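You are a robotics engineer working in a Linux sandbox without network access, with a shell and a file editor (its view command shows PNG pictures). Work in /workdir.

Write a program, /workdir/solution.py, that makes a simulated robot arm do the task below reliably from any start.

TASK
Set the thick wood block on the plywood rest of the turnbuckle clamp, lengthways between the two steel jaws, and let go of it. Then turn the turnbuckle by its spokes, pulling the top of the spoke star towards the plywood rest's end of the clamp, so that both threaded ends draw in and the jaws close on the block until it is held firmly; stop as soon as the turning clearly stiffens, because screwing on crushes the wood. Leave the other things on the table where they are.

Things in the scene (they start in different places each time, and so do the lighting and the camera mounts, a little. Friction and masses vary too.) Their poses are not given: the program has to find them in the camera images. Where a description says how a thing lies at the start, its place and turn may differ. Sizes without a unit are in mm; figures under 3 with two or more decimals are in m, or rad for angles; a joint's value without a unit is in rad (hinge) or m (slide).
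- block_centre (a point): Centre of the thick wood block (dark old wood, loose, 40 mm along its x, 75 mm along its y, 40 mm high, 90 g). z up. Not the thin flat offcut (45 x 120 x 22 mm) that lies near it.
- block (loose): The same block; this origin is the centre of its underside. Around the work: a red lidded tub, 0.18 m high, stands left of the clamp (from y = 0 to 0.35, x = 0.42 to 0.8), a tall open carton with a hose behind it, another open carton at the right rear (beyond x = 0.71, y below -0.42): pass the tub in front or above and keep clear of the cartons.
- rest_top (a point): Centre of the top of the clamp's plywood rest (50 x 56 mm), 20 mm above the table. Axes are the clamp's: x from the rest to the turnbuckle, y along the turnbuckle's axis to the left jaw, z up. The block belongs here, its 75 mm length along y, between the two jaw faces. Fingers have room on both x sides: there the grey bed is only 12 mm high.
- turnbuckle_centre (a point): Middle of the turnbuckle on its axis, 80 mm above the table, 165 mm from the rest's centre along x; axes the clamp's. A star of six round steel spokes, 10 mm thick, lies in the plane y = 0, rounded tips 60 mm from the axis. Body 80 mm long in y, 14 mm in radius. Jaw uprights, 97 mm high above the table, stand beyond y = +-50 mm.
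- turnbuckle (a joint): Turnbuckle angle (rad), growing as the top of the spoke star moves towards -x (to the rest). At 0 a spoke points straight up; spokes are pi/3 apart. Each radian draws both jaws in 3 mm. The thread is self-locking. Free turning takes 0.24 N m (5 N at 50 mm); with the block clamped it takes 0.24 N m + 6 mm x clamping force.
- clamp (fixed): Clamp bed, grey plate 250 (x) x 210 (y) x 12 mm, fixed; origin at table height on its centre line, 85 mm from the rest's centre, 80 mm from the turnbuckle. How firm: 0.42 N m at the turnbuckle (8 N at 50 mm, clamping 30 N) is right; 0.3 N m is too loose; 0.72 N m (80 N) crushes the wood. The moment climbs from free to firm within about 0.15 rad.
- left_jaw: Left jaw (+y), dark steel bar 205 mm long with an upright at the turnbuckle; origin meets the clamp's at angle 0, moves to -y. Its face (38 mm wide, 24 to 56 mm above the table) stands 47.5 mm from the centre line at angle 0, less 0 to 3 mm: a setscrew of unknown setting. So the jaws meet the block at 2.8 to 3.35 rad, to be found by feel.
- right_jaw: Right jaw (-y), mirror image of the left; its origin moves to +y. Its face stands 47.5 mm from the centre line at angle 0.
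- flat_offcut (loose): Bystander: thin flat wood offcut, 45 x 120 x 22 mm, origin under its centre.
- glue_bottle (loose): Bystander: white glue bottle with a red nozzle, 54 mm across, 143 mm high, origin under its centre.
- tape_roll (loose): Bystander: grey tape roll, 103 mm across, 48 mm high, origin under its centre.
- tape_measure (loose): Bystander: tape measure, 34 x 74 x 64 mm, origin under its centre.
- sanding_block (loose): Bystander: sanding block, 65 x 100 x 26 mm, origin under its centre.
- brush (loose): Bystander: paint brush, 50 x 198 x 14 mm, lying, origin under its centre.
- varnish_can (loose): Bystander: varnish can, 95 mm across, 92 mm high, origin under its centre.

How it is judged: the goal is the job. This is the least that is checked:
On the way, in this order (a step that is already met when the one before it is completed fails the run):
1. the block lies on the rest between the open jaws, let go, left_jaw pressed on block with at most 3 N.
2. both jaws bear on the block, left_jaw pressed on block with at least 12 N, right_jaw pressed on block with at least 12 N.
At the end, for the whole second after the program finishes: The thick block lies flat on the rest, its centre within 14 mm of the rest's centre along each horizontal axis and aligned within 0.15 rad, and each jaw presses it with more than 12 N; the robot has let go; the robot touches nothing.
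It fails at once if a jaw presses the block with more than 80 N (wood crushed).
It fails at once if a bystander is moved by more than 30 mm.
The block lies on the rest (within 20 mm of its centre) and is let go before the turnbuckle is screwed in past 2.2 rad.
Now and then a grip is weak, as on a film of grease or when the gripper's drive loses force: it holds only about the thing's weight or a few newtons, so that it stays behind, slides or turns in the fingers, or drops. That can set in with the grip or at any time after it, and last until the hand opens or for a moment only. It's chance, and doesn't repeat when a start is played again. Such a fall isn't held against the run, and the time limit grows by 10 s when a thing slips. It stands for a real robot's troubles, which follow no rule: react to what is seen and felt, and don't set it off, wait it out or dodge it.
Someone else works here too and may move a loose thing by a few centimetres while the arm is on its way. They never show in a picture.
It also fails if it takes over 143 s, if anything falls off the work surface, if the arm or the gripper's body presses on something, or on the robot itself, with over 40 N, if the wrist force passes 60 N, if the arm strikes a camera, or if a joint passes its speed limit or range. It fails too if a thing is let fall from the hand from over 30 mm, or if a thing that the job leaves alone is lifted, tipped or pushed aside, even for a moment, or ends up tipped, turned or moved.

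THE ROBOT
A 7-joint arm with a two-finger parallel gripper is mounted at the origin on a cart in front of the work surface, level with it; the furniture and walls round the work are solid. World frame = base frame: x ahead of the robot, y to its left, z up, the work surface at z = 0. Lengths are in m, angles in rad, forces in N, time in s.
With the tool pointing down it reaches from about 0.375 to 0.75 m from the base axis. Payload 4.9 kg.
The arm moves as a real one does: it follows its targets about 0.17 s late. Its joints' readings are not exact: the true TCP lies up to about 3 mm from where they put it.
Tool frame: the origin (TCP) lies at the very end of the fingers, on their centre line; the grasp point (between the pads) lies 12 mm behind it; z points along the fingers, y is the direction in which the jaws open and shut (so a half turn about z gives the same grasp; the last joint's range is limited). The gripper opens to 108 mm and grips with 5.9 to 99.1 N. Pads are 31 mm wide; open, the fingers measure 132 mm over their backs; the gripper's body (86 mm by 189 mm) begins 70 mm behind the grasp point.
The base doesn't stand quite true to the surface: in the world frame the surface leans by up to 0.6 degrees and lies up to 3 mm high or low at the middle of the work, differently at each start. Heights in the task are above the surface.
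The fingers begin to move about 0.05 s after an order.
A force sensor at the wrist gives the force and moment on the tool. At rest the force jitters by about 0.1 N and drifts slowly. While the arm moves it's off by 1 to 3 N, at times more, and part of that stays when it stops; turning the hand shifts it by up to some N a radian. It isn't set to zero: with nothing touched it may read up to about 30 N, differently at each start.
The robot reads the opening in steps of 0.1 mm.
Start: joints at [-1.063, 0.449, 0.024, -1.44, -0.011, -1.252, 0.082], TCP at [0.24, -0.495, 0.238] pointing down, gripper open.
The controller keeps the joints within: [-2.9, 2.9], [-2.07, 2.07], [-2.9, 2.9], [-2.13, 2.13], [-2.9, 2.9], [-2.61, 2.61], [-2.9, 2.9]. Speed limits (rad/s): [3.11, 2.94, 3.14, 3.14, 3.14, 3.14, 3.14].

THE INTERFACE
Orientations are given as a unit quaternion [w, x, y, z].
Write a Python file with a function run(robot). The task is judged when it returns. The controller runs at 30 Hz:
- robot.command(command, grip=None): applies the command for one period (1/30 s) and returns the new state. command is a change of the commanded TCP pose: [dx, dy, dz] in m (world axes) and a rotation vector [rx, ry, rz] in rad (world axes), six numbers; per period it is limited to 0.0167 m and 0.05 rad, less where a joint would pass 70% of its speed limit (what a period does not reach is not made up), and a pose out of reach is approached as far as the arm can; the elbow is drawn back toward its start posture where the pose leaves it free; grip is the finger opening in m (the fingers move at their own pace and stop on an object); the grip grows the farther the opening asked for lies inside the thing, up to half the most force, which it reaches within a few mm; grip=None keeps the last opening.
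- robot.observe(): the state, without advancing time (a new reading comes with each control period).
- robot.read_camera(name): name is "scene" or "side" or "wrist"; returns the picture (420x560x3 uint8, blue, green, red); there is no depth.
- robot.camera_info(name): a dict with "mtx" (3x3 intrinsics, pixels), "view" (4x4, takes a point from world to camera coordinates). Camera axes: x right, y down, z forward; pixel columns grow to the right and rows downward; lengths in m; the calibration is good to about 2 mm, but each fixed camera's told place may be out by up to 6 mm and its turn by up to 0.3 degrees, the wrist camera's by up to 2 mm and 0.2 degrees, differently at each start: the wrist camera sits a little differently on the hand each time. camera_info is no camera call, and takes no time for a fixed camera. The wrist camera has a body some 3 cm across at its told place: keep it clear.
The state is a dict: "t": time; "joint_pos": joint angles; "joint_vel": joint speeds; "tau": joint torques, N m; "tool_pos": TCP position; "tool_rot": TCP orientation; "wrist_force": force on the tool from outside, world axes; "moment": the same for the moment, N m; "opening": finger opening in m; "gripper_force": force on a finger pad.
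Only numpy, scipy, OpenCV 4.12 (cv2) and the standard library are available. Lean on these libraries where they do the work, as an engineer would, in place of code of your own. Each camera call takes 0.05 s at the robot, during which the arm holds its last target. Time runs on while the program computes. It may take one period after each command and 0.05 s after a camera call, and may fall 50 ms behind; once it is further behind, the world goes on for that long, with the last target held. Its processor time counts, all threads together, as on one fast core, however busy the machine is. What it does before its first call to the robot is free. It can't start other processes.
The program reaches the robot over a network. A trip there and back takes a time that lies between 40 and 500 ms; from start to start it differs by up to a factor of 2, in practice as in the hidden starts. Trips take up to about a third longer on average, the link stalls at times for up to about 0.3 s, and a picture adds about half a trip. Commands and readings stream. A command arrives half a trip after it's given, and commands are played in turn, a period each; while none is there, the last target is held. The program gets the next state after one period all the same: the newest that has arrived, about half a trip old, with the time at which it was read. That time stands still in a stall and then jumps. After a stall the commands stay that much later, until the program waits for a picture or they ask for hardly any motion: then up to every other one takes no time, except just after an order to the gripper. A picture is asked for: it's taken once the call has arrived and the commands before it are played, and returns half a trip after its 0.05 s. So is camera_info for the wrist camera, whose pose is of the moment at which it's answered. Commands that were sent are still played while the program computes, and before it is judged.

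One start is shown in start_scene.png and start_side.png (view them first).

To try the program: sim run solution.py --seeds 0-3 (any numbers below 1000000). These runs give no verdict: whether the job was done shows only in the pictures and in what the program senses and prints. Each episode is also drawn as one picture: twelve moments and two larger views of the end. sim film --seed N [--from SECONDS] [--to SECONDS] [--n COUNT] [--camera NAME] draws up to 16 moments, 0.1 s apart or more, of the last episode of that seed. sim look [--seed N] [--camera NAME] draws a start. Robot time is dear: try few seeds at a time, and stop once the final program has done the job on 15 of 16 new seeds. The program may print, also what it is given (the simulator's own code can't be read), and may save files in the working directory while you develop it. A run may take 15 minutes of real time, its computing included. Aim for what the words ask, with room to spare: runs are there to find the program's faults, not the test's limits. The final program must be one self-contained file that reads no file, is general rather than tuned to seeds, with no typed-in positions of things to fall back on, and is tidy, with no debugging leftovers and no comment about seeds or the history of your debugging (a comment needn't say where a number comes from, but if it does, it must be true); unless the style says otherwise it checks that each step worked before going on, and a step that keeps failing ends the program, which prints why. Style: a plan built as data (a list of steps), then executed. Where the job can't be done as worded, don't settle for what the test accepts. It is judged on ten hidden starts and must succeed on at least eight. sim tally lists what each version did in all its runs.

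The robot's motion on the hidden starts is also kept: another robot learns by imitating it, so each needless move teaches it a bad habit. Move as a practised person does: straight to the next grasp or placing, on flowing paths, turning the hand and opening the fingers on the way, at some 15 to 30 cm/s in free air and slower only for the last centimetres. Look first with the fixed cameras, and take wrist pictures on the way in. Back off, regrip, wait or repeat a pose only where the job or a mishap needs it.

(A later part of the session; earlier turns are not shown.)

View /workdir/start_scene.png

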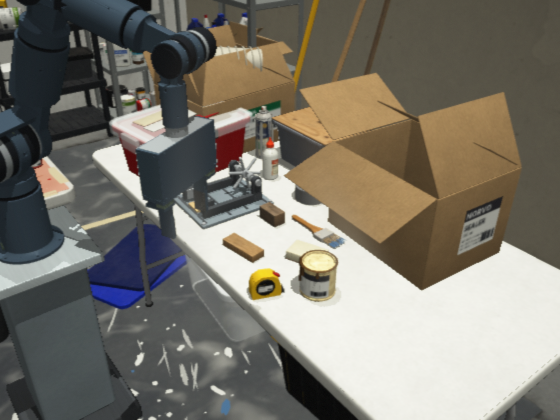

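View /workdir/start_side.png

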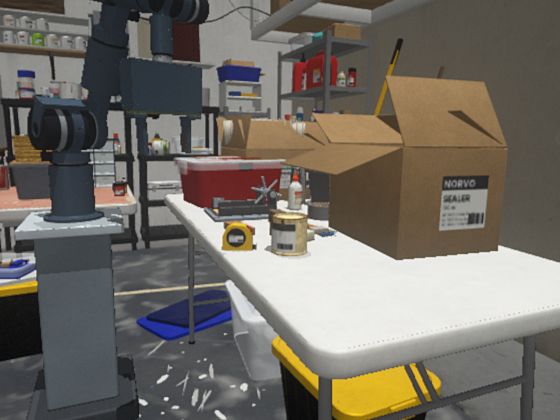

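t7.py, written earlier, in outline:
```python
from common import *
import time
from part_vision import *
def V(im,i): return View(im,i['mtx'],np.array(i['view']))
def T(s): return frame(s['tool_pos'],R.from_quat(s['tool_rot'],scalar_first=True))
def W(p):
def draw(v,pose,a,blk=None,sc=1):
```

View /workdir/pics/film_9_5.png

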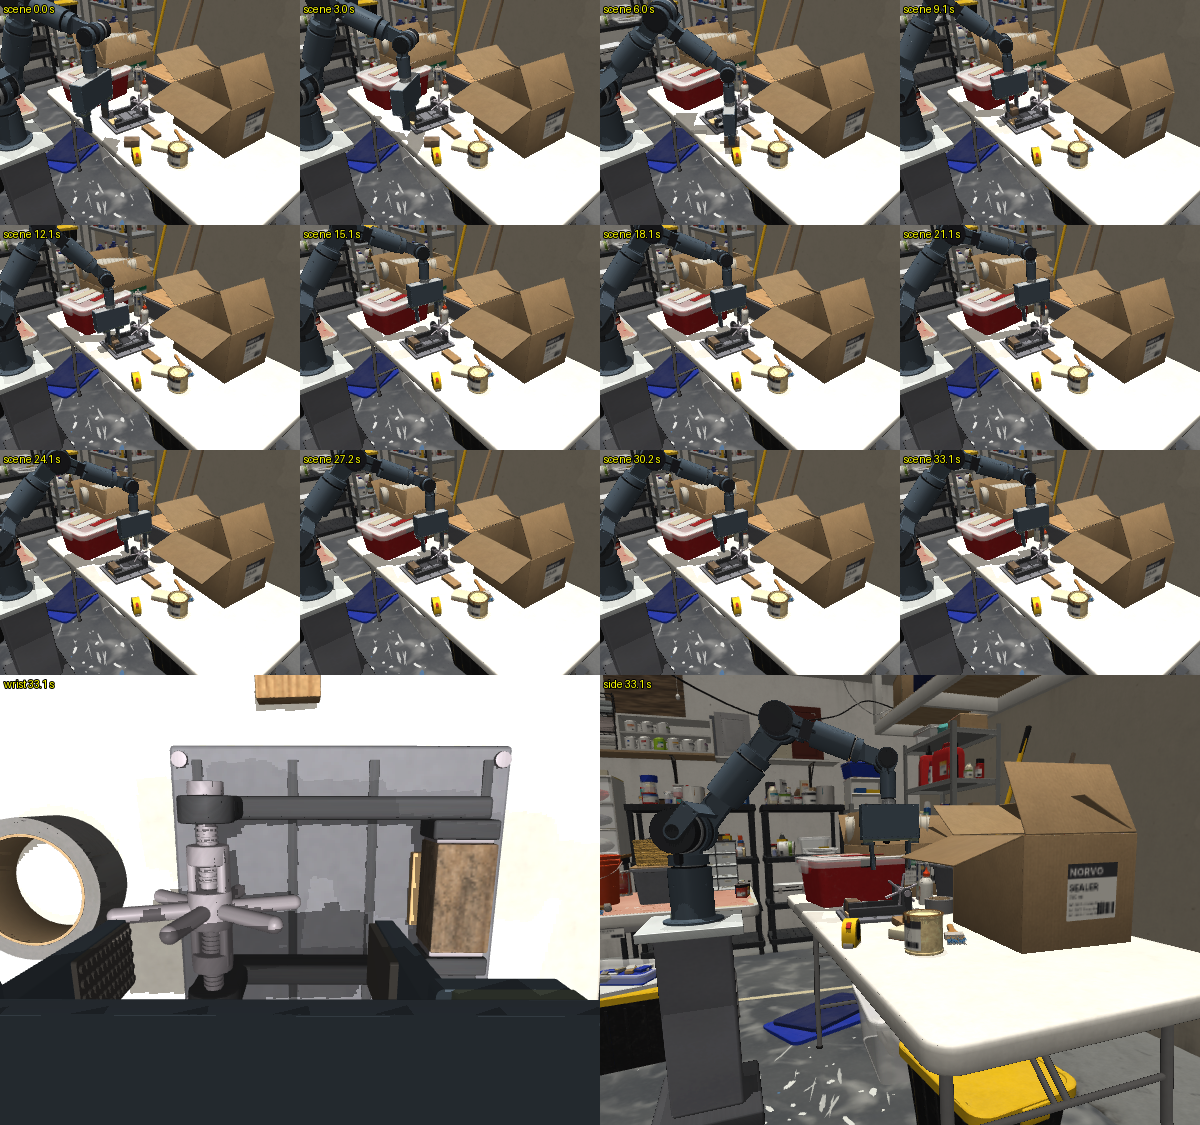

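```bash
cd /workdir; cat > t11.py <<'E'
from t7 import *
L=load(glob.glob('data/r_19764*')[0])
cv2.imwrite('pics/a.png',grid([cv2.resize(l[2][:315],None,fx=1.6,fy=1.6) for l in L if l[0]=='pic' and l[1]=='wrist'],2))
def rough(im,i):
    v=V(im,i);c=match_clamp(v,np.array([0.56,-0.15,0]),0.2,np.arange(-.6,.61,.06),0.7,0.004)
    return v,fit_clamp(v,c,0.7,[.01,.01,0,0,0,.05,0],[2,1.5])
# 'sim look' pictures have no calibration: borrow one through a homography on the static background
e=D[0];sift=cv2.SIFT_create();k0,d0=sift.detectAndCompute(e['scene'],None)
for s in range(19,43): __import__('os').system('test -f pics/look_%d.png || sim look --seed %d >/dev/null'%(s,s))
I=[]
for s in [1]+list(range(3,43)):
    im=cv2.imread('pics/look_%d.png'%s);k,d=sift.detectAndCompute(im,None)
    m=[a for a,b in cv2.BFMatcher().knnMatch(d,d0,k=2) if a.distance<.8*b.distance and k[a.queryIdx].pt[0]>150 and k[a.queryIdx].pt[1]>60]
    H,_=cv2.findHomography(np.float32([k[a.queryIdx].pt for a in m]),np.float32([k0[a.trainIdx].pt for a in m]),cv2.RANSAC,3)
    if H is not None:
        H,_=cv2.estimateAffinePartial2D(np.float32([k[a.queryIdx].pt for a in m]),np.float32([k0[a.trainIdx].pt for a in m]));im=cv2.warpAffine(im,H,(560,420),borderMode=1)
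    v,(c,_,g)=rough(im,e['scene_i']);b=find_lying_block(v)
    f=im.astype(int);red=((f[...,2]>150)&(f[...,2]>2*f[...,1])&(f[...,1]>f[...,0]+5)).astype('u1');red[175:]=0;red[:115]=0;red[:,:235]=0;red[:,310:]=0
    n,l,st,ce=cv2.connectedComponentsWithStats(red)
    bt=apply(np.linalg.inv(c),v.on_plane(ce[1+st[1:,4].argmax()],.128))-HUB if n>1 else np.zeros(3)
    print(s,ps(c),'%.2f'%g,ps(b),(bt*1000).round());I.append(draw(v,c,.7,b,1.5)[190:480,210:560])
cv2.imwrite('pics/b.png',grid(I[11:],6))
E
python3 t11.py
```

View /workdir/pics/a.png

View /workdir/pics/b.png

```text
1 [ 560.44  -193.703    0.       0.219] 0.90 [ 460.75  -418.502   20.       2.643] [113.  70.  48.]
3 [ 493.184 -161.245    0.       0.048] 0.75 [ 526.379 -362.224   20.       0.99 ] [198.  83.  48.]
4 [ 556.185 -148.265    0.      -0.178] 0.88 [ 575.567 -370.983   20.       2.621] [121. 112.  48.]
5 [ 569.633 -208.848    0.      -0.08 ] 0.89 [ 448.196 -429.079   20.       0.99 ] [138. 149.  48.]
6 [ 576.243 -152.021    0.      -0.069] 0.86 [ 469.662 -477.414   20.       2.199] [143.  87.  48.]
7 [ 589.091 -183.126    0.      -0.119] 0.89 [ 465.828 -325.744   20.       1.046] [114. 121.  48.]
8 [ 522.954 -193.055    0.       0.134] 0.84 [ 432.208 -515.532   20.       2.203] [146.  43.  48.]
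9 [612.034 -97.342   0.      0.121] 0.80 [ 405.648 -403.668   20.       1.905] [108.   9.  48.]
10 [ 507.791 -215.602    0.      -0.165] 0.90 [ 404.325 -428.716   20.      -0.232] [161. 169.  48.]
11 [ 507.124 -188.712    0.      -0.235] 0.75 [ 386.85  -411.532   20.       2.988] [145.  84.  48.]
12 [ 529.894 -216.526    0.      -0.126] 0.85 [ 458.314 -375.603   20.       1.031] [110. 156.  48.]
13 [ 596.082 -224.25     0.      -0.115] 0.82 [ 551.078 -453.453   20.       2.708] [ 94. 161.  48.]
14 [ 603.356 -113.384    0.       0.168] 0.84 None [111. -14.  48.]
15 [ 533.296 -185.002    0.      -0.191] 0.87 [ 441.897 -364.463   20.       2.136] [168.  79.  48.]
16 [ 583.873 -208.255    0.      -0.062] 0.84 [ 611.302 -368.72    20.       1.058] [128. 116.  48.]
17 [ 600.345 -120.3      0.       0.225] 0.86 [ 428.345 -381.668   20.       2.369] [111.  14.  48.]
18 [ 547.698 -136.86     0.       0.195] 0.86 [ 607.332 -301.744   20.       2.358] [173.   1.  48.]
19 [ 603.59  -150.458    0.      -0.191] 0.83 [ 492.825 -348.874   20.       2.661] [104.  44.  48.]
20 [ 583.34  -121.331    0.       0.004] 0.73 [ 432.196 -478.317   20.       1.005] [127.  16.  48.]
21 [ 603.518 -144.47     0.      -0.172] 0.79 [ 470.172 -432.022   20.       0.998] [93. 68. 48.]
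22 [ 527.639 -136.591    0.       0.071] 0.79 None [121.  10.  48.]
23 [ 592.114 -216.677    0.      -0.174] 0.79 [ 581.453 -409.038   20.       0.022] [112. 103.  48.]
24 [ 623.817 -111.196    0.       0.002] 0.78 [ 522.385 -302.611   20.       1.018] [93. 25. 48.]
25 [ 529.189 -196.945    0.      -0.059] 0.80 [ 517.726 -499.154   20.       1.011] [171. 121.  48.]
26 [ 504.35  -123.111    0.      -0.02 ] 0.71 [ 546.221 -364.631   20.       1.895] [211.  -8.  48.]
27 [ 520.498 -149.966    0.      -0.069] 0.76 [ 452.967 -322.535   20.       1.093] [182.  76.  48.]
28 [ 596.621 -203.039    0.      -0.188] 0.76 None [ 54. 171.  48.]
29 [ 536.008 -144.36     0.      -0.107] 0.77 [ 572.34  -309.413   20.       1.544] [186.  76.  48.]
30 [ 556.149 -130.686    0.       0.057] 0.81 [ 413.717 -451.528   20.       1.031] [180.  48.  48.]
31 [ 504.73  -124.926    0.      -0.011] 0.74 [ 582.21  -350.845   20.       0.904] [147.   8.  48.]
32 [ 560.958 -152.429    0.      -0.074] 0.92 [ 485.778 -503.631   20.       2.595] [108.  21.  48.]
33 [ 549.144 -172.515    0.      -0.112] 0.86 [ 420.308 -444.859   20.      -0.306] [94. 53. 48.]
34 [ 623.162 -125.909    0.       0.063] 0.83 [ 523.995 -376.038   20.       3.106] [111. -10.  48.]
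35 [ 548.772 -265.005    0.       0.187] 0.83 [ 509.224 -461.903   20.       0.964] [117.  85.  48.]
36 [ 580.058 -216.074    0.      -0.059] 0.87 [ 508.717 -398.913   20.      -0.309] [83. 62. 48.]
37 [ 576.172 -225.22     0.       0.105] 0.88 None [136.  89.  48.]
38 [ 556.659 -151.333    0.       0.068] 0.78 [ 475.614 -329.169   20.       2.312] [139.  46.  48.]
39 [ 572.382 -153.084    0.      -0.073] 0.91 [ 392.793 -331.836   20.       2.977] [125.  45.  48.]
40 [ 607.737 -169.508    0.      -0.227] 0.80 [ 456.129 -356.307   20.      -0.401] [ 75. 112.  48.]
41 [ 585.149 -157.16     0.       0.164] 0.87 [ 384.313 -347.821   20.      -0.079] [134.  71.  48.]
42 [ 499.27  -135.698    0.       0.071] 0.73 [ 521.676 -446.438   20.      -0.201] [188. -33.  48.]
```

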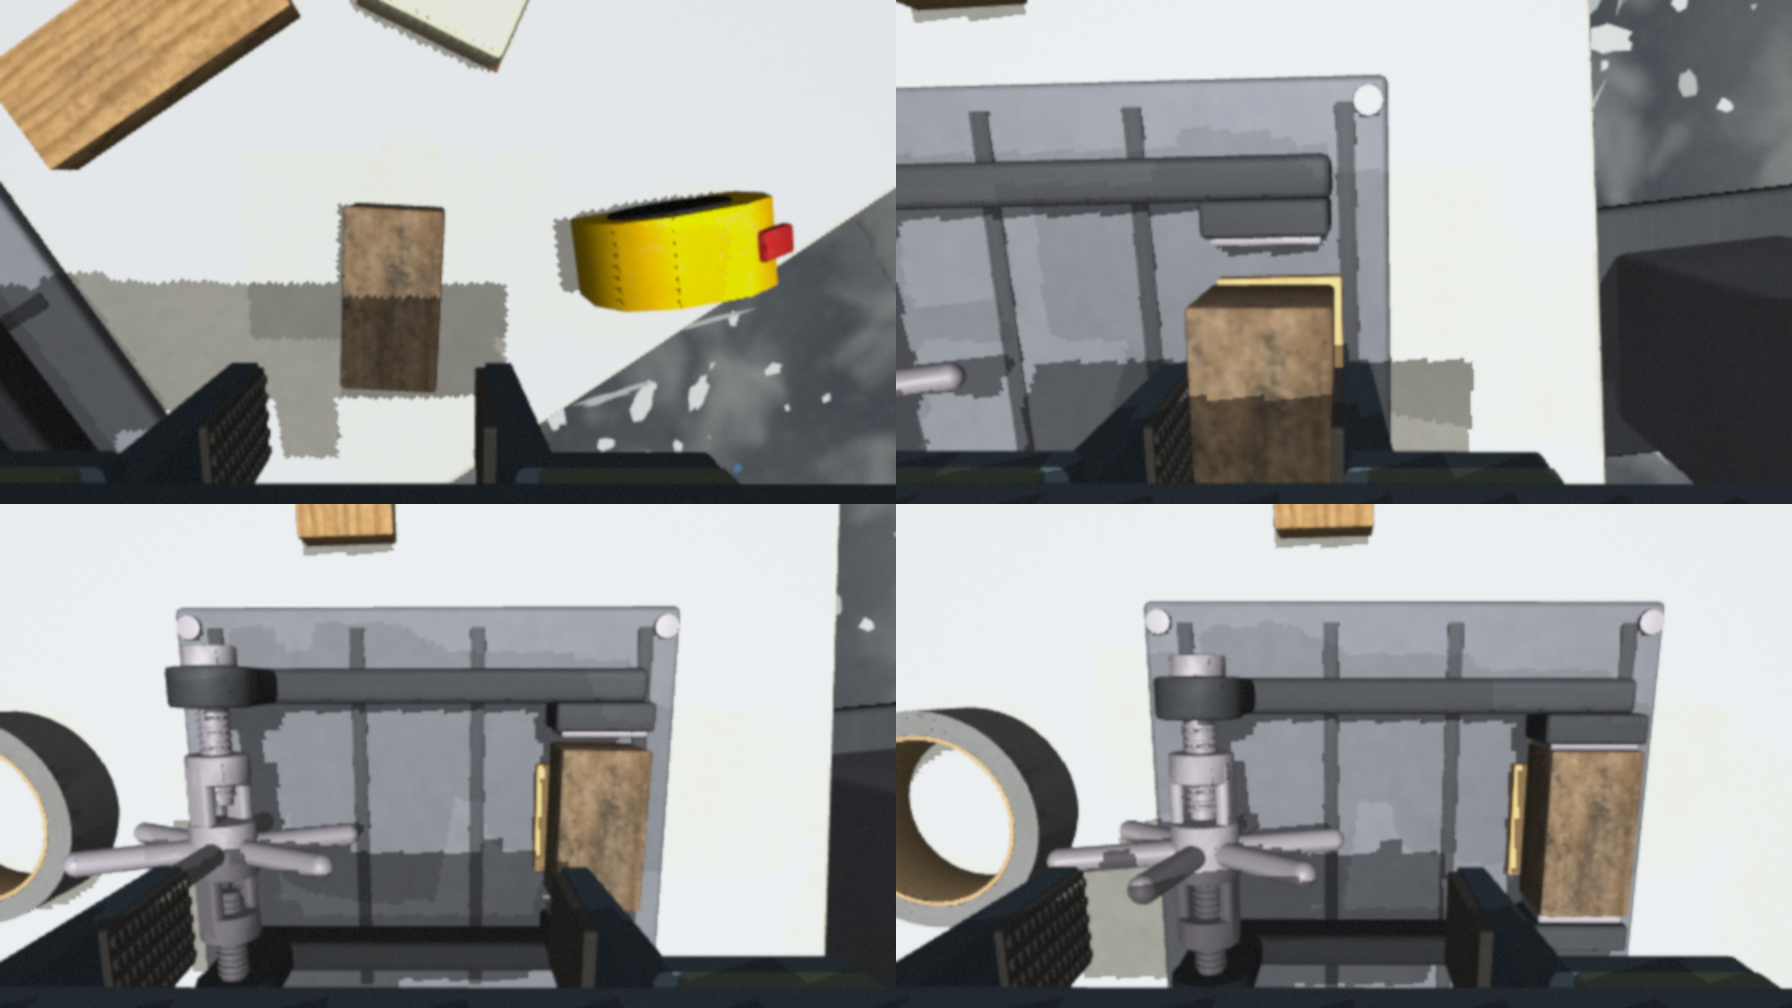

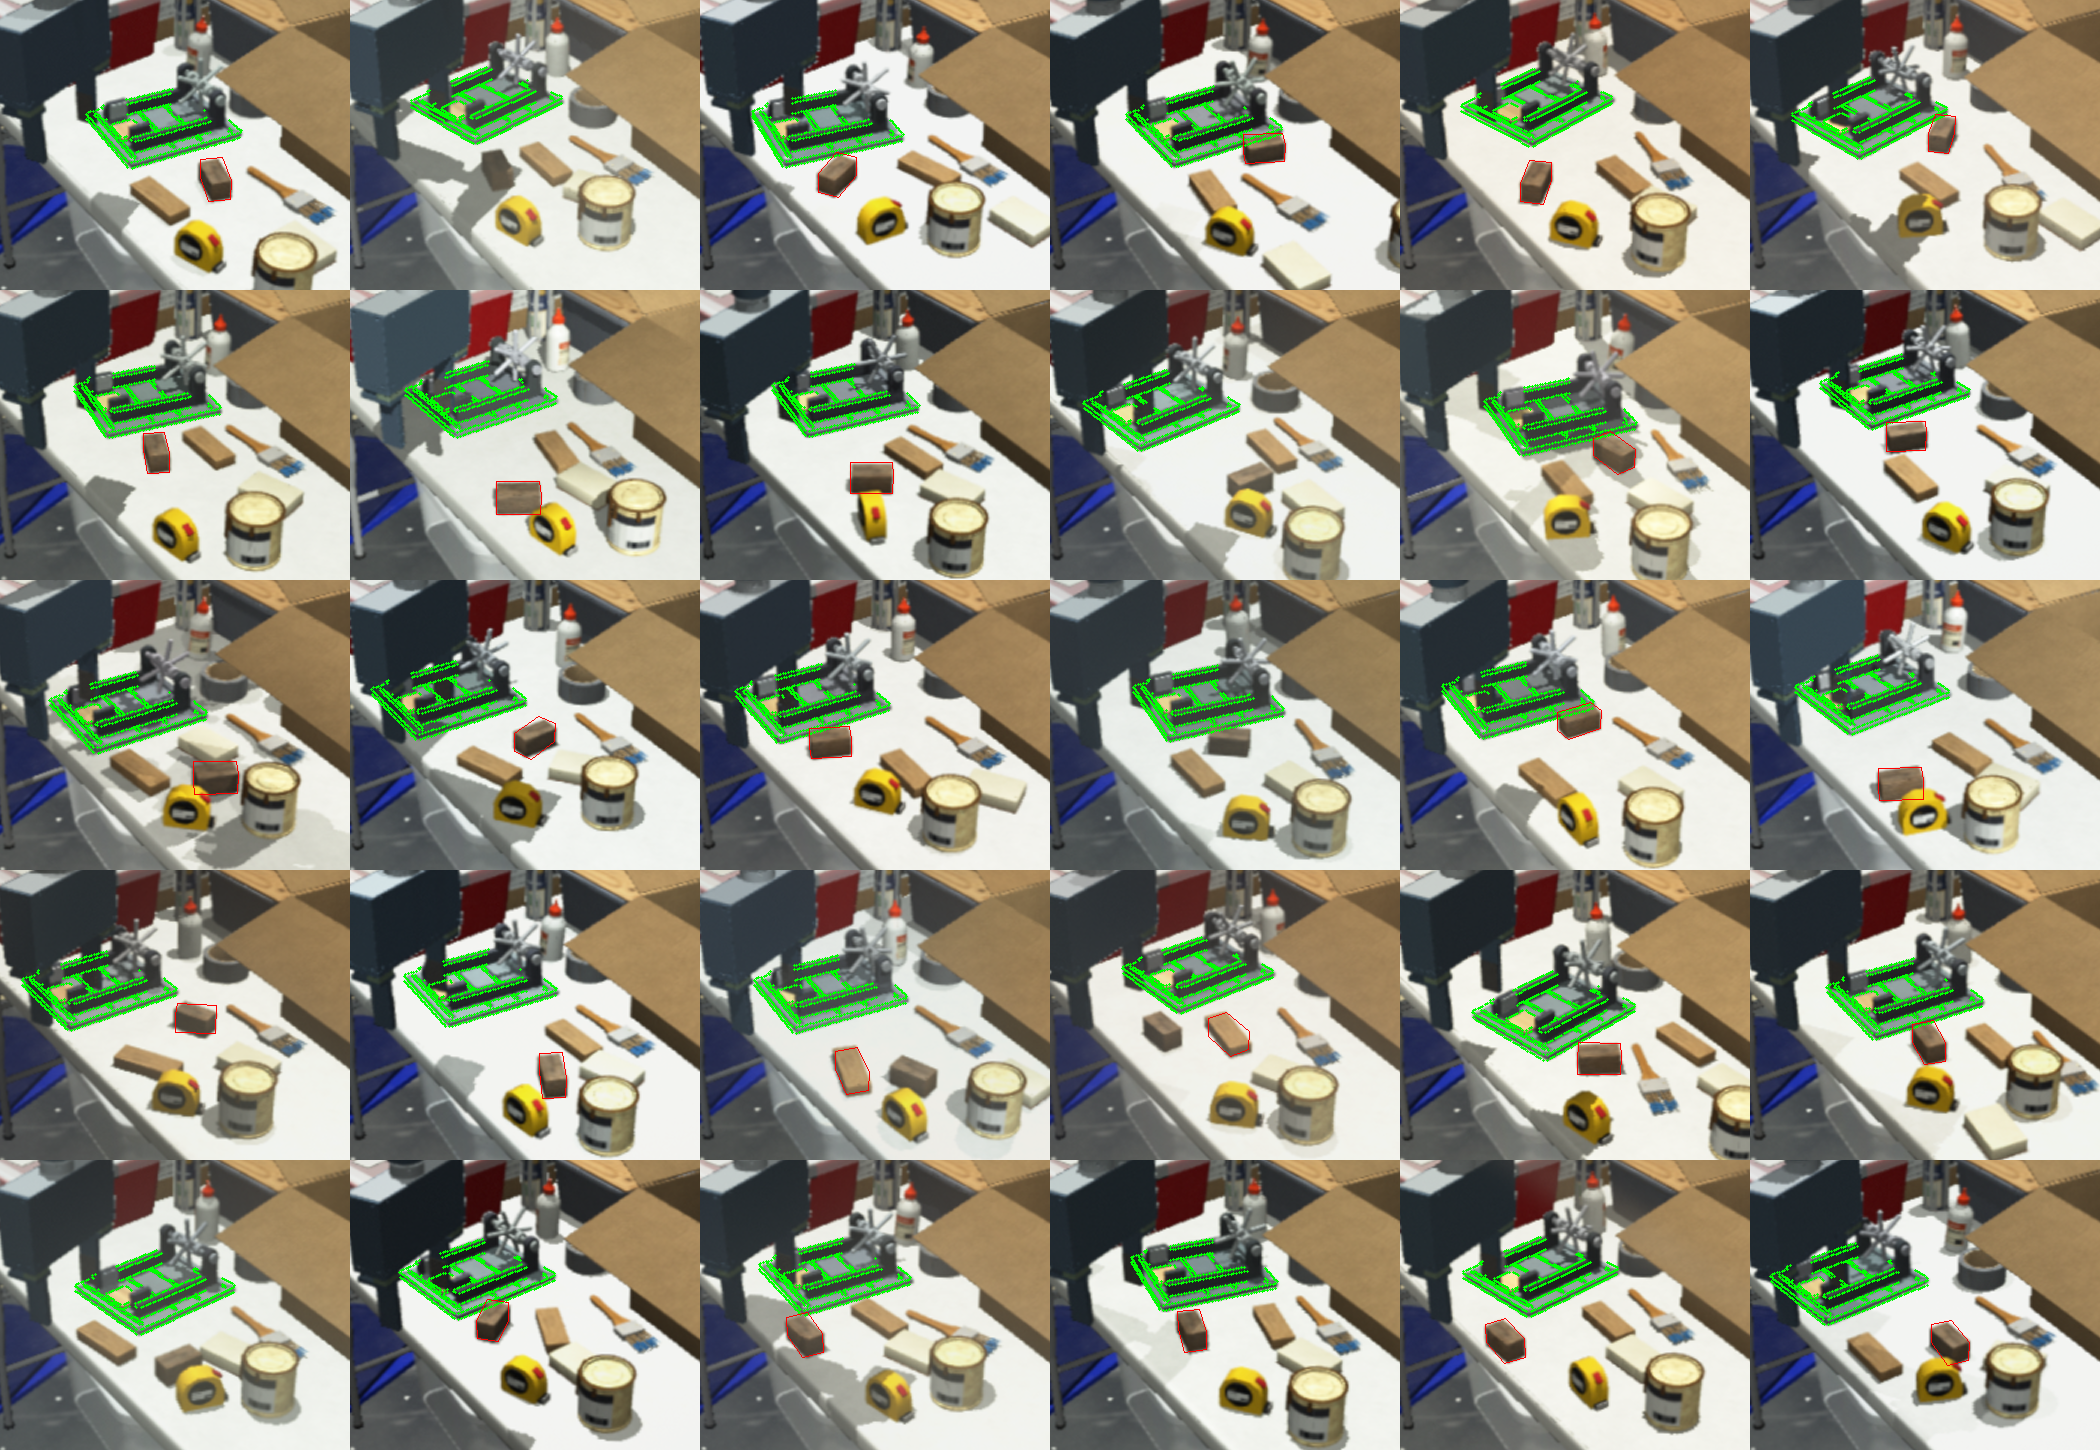

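```bash
cd /workdir; cat part_vision.py part_task.py > probe2.py; cat >> probe2.py <<'E'

def run(robot):
    arm=Arm(robot)
    arm.move([Waypoint(np.array([.5,-.47,.26,-np.pi/2,0]),FAST,.05),Waypoint(np.array([.63,-.47,.26,-np.pi/2,0]),FAST,.01),Waypoint(np.array([.63,-.47,.232,-np.pi/2,0]),SLOW)],grip=0.0)
    arm.hold(1.0);f=arm.force(8)
    print(arm.move([Waypoint(np.array([.63,-.47,.203,-np.pi/2,0]),.004)],until=lambda:np.linalg.norm(arm.force()-f)>2.5),arm.state['tool_pos'],arm.force()-f)
E
sim run probe2.py --seeds 5
cat > t12.py <<'E'
from t7 import *
I=[]
for s in [14,22,28,33,34,37,10,12,25,20]:
    im=cv2.imread('pics/look_%d.png'%s);c=cv2.GaussianBlur(im.astype('f4'),(0,0),.8);fl=c.min(2)
    w=c[fl>=np.percentile(fl,90)].mean(0);k=np.percentile(c.reshape(-1,3),1,axis=0);print(s,w,k)
    f=(c-k*.9).clip(0)*(255/(w-k*.9))+8;b,g,r=cv2.split(np.log(f));a=r-b;bl=r-g
    I.append(cv2.resize(np.hstack([x[150:310,170:370] for x in [im,cv2.applyColorMap(np.clip(a*255,0,255).astype('u1'),cv2.COLORMAP_JET),cv2.applyColorMap(np.clip(bl/np.maximum(a,.05)*255*(bl>.07),0,255).astype('u1'),cv2.COLORMAP_JET)]]),None,fx=1.5,fy=1.5,interpolation=0))
cv2.imwrite('pics/a.png',grid(I,2))
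E
python3 t12.py
```

View /workdir/pics/a.png

```text
seed 5: ran (13.49 s)
  peaks (forces smoothed over 0.04 s; joint_speed as a share of its limit): {'wrist_N': 1.86, 'joint_speed': 0.66}
  printed:
    False [ 0.61023088 -0.47044334  0.20451521] [0.12440967 0.20503818 0.36028232]
seed 5 drawn, picture: /workdir/pics/film_10_5.png
1 run
14 [235.0941 241.2464 239.2517] [29.9712 28.8719 26.0415]
22 [238.7755 241.782  239.5718] [19.8124 19.0073 17.3721]
28 [236.7749 241.2244 237.7879] [22.394  22.4829 19.8514]
33 [230.0944 235.6434 235.1432] [27.1248 25.6365 21.6054]
34 [234.3158 240.8316 240.2509] [24.6804 24.7058 22.4722]
37 [235.9273 241.1835 238.6297] [21.6888 20.9552 18.7301]
10 [233.0598 241.1426 241.3366] [25.0516 26.3908 25.463 ]
12 [238.7257 242.4448 240.9323] [13.0356 14.657  14.2335]
25 [233.144  239.8528 239.6696] [13.8906 14.4353 16.5521]
20 [228.3804 235.0683 232.6699] [20.9385 21.7983 22.042 ]
```

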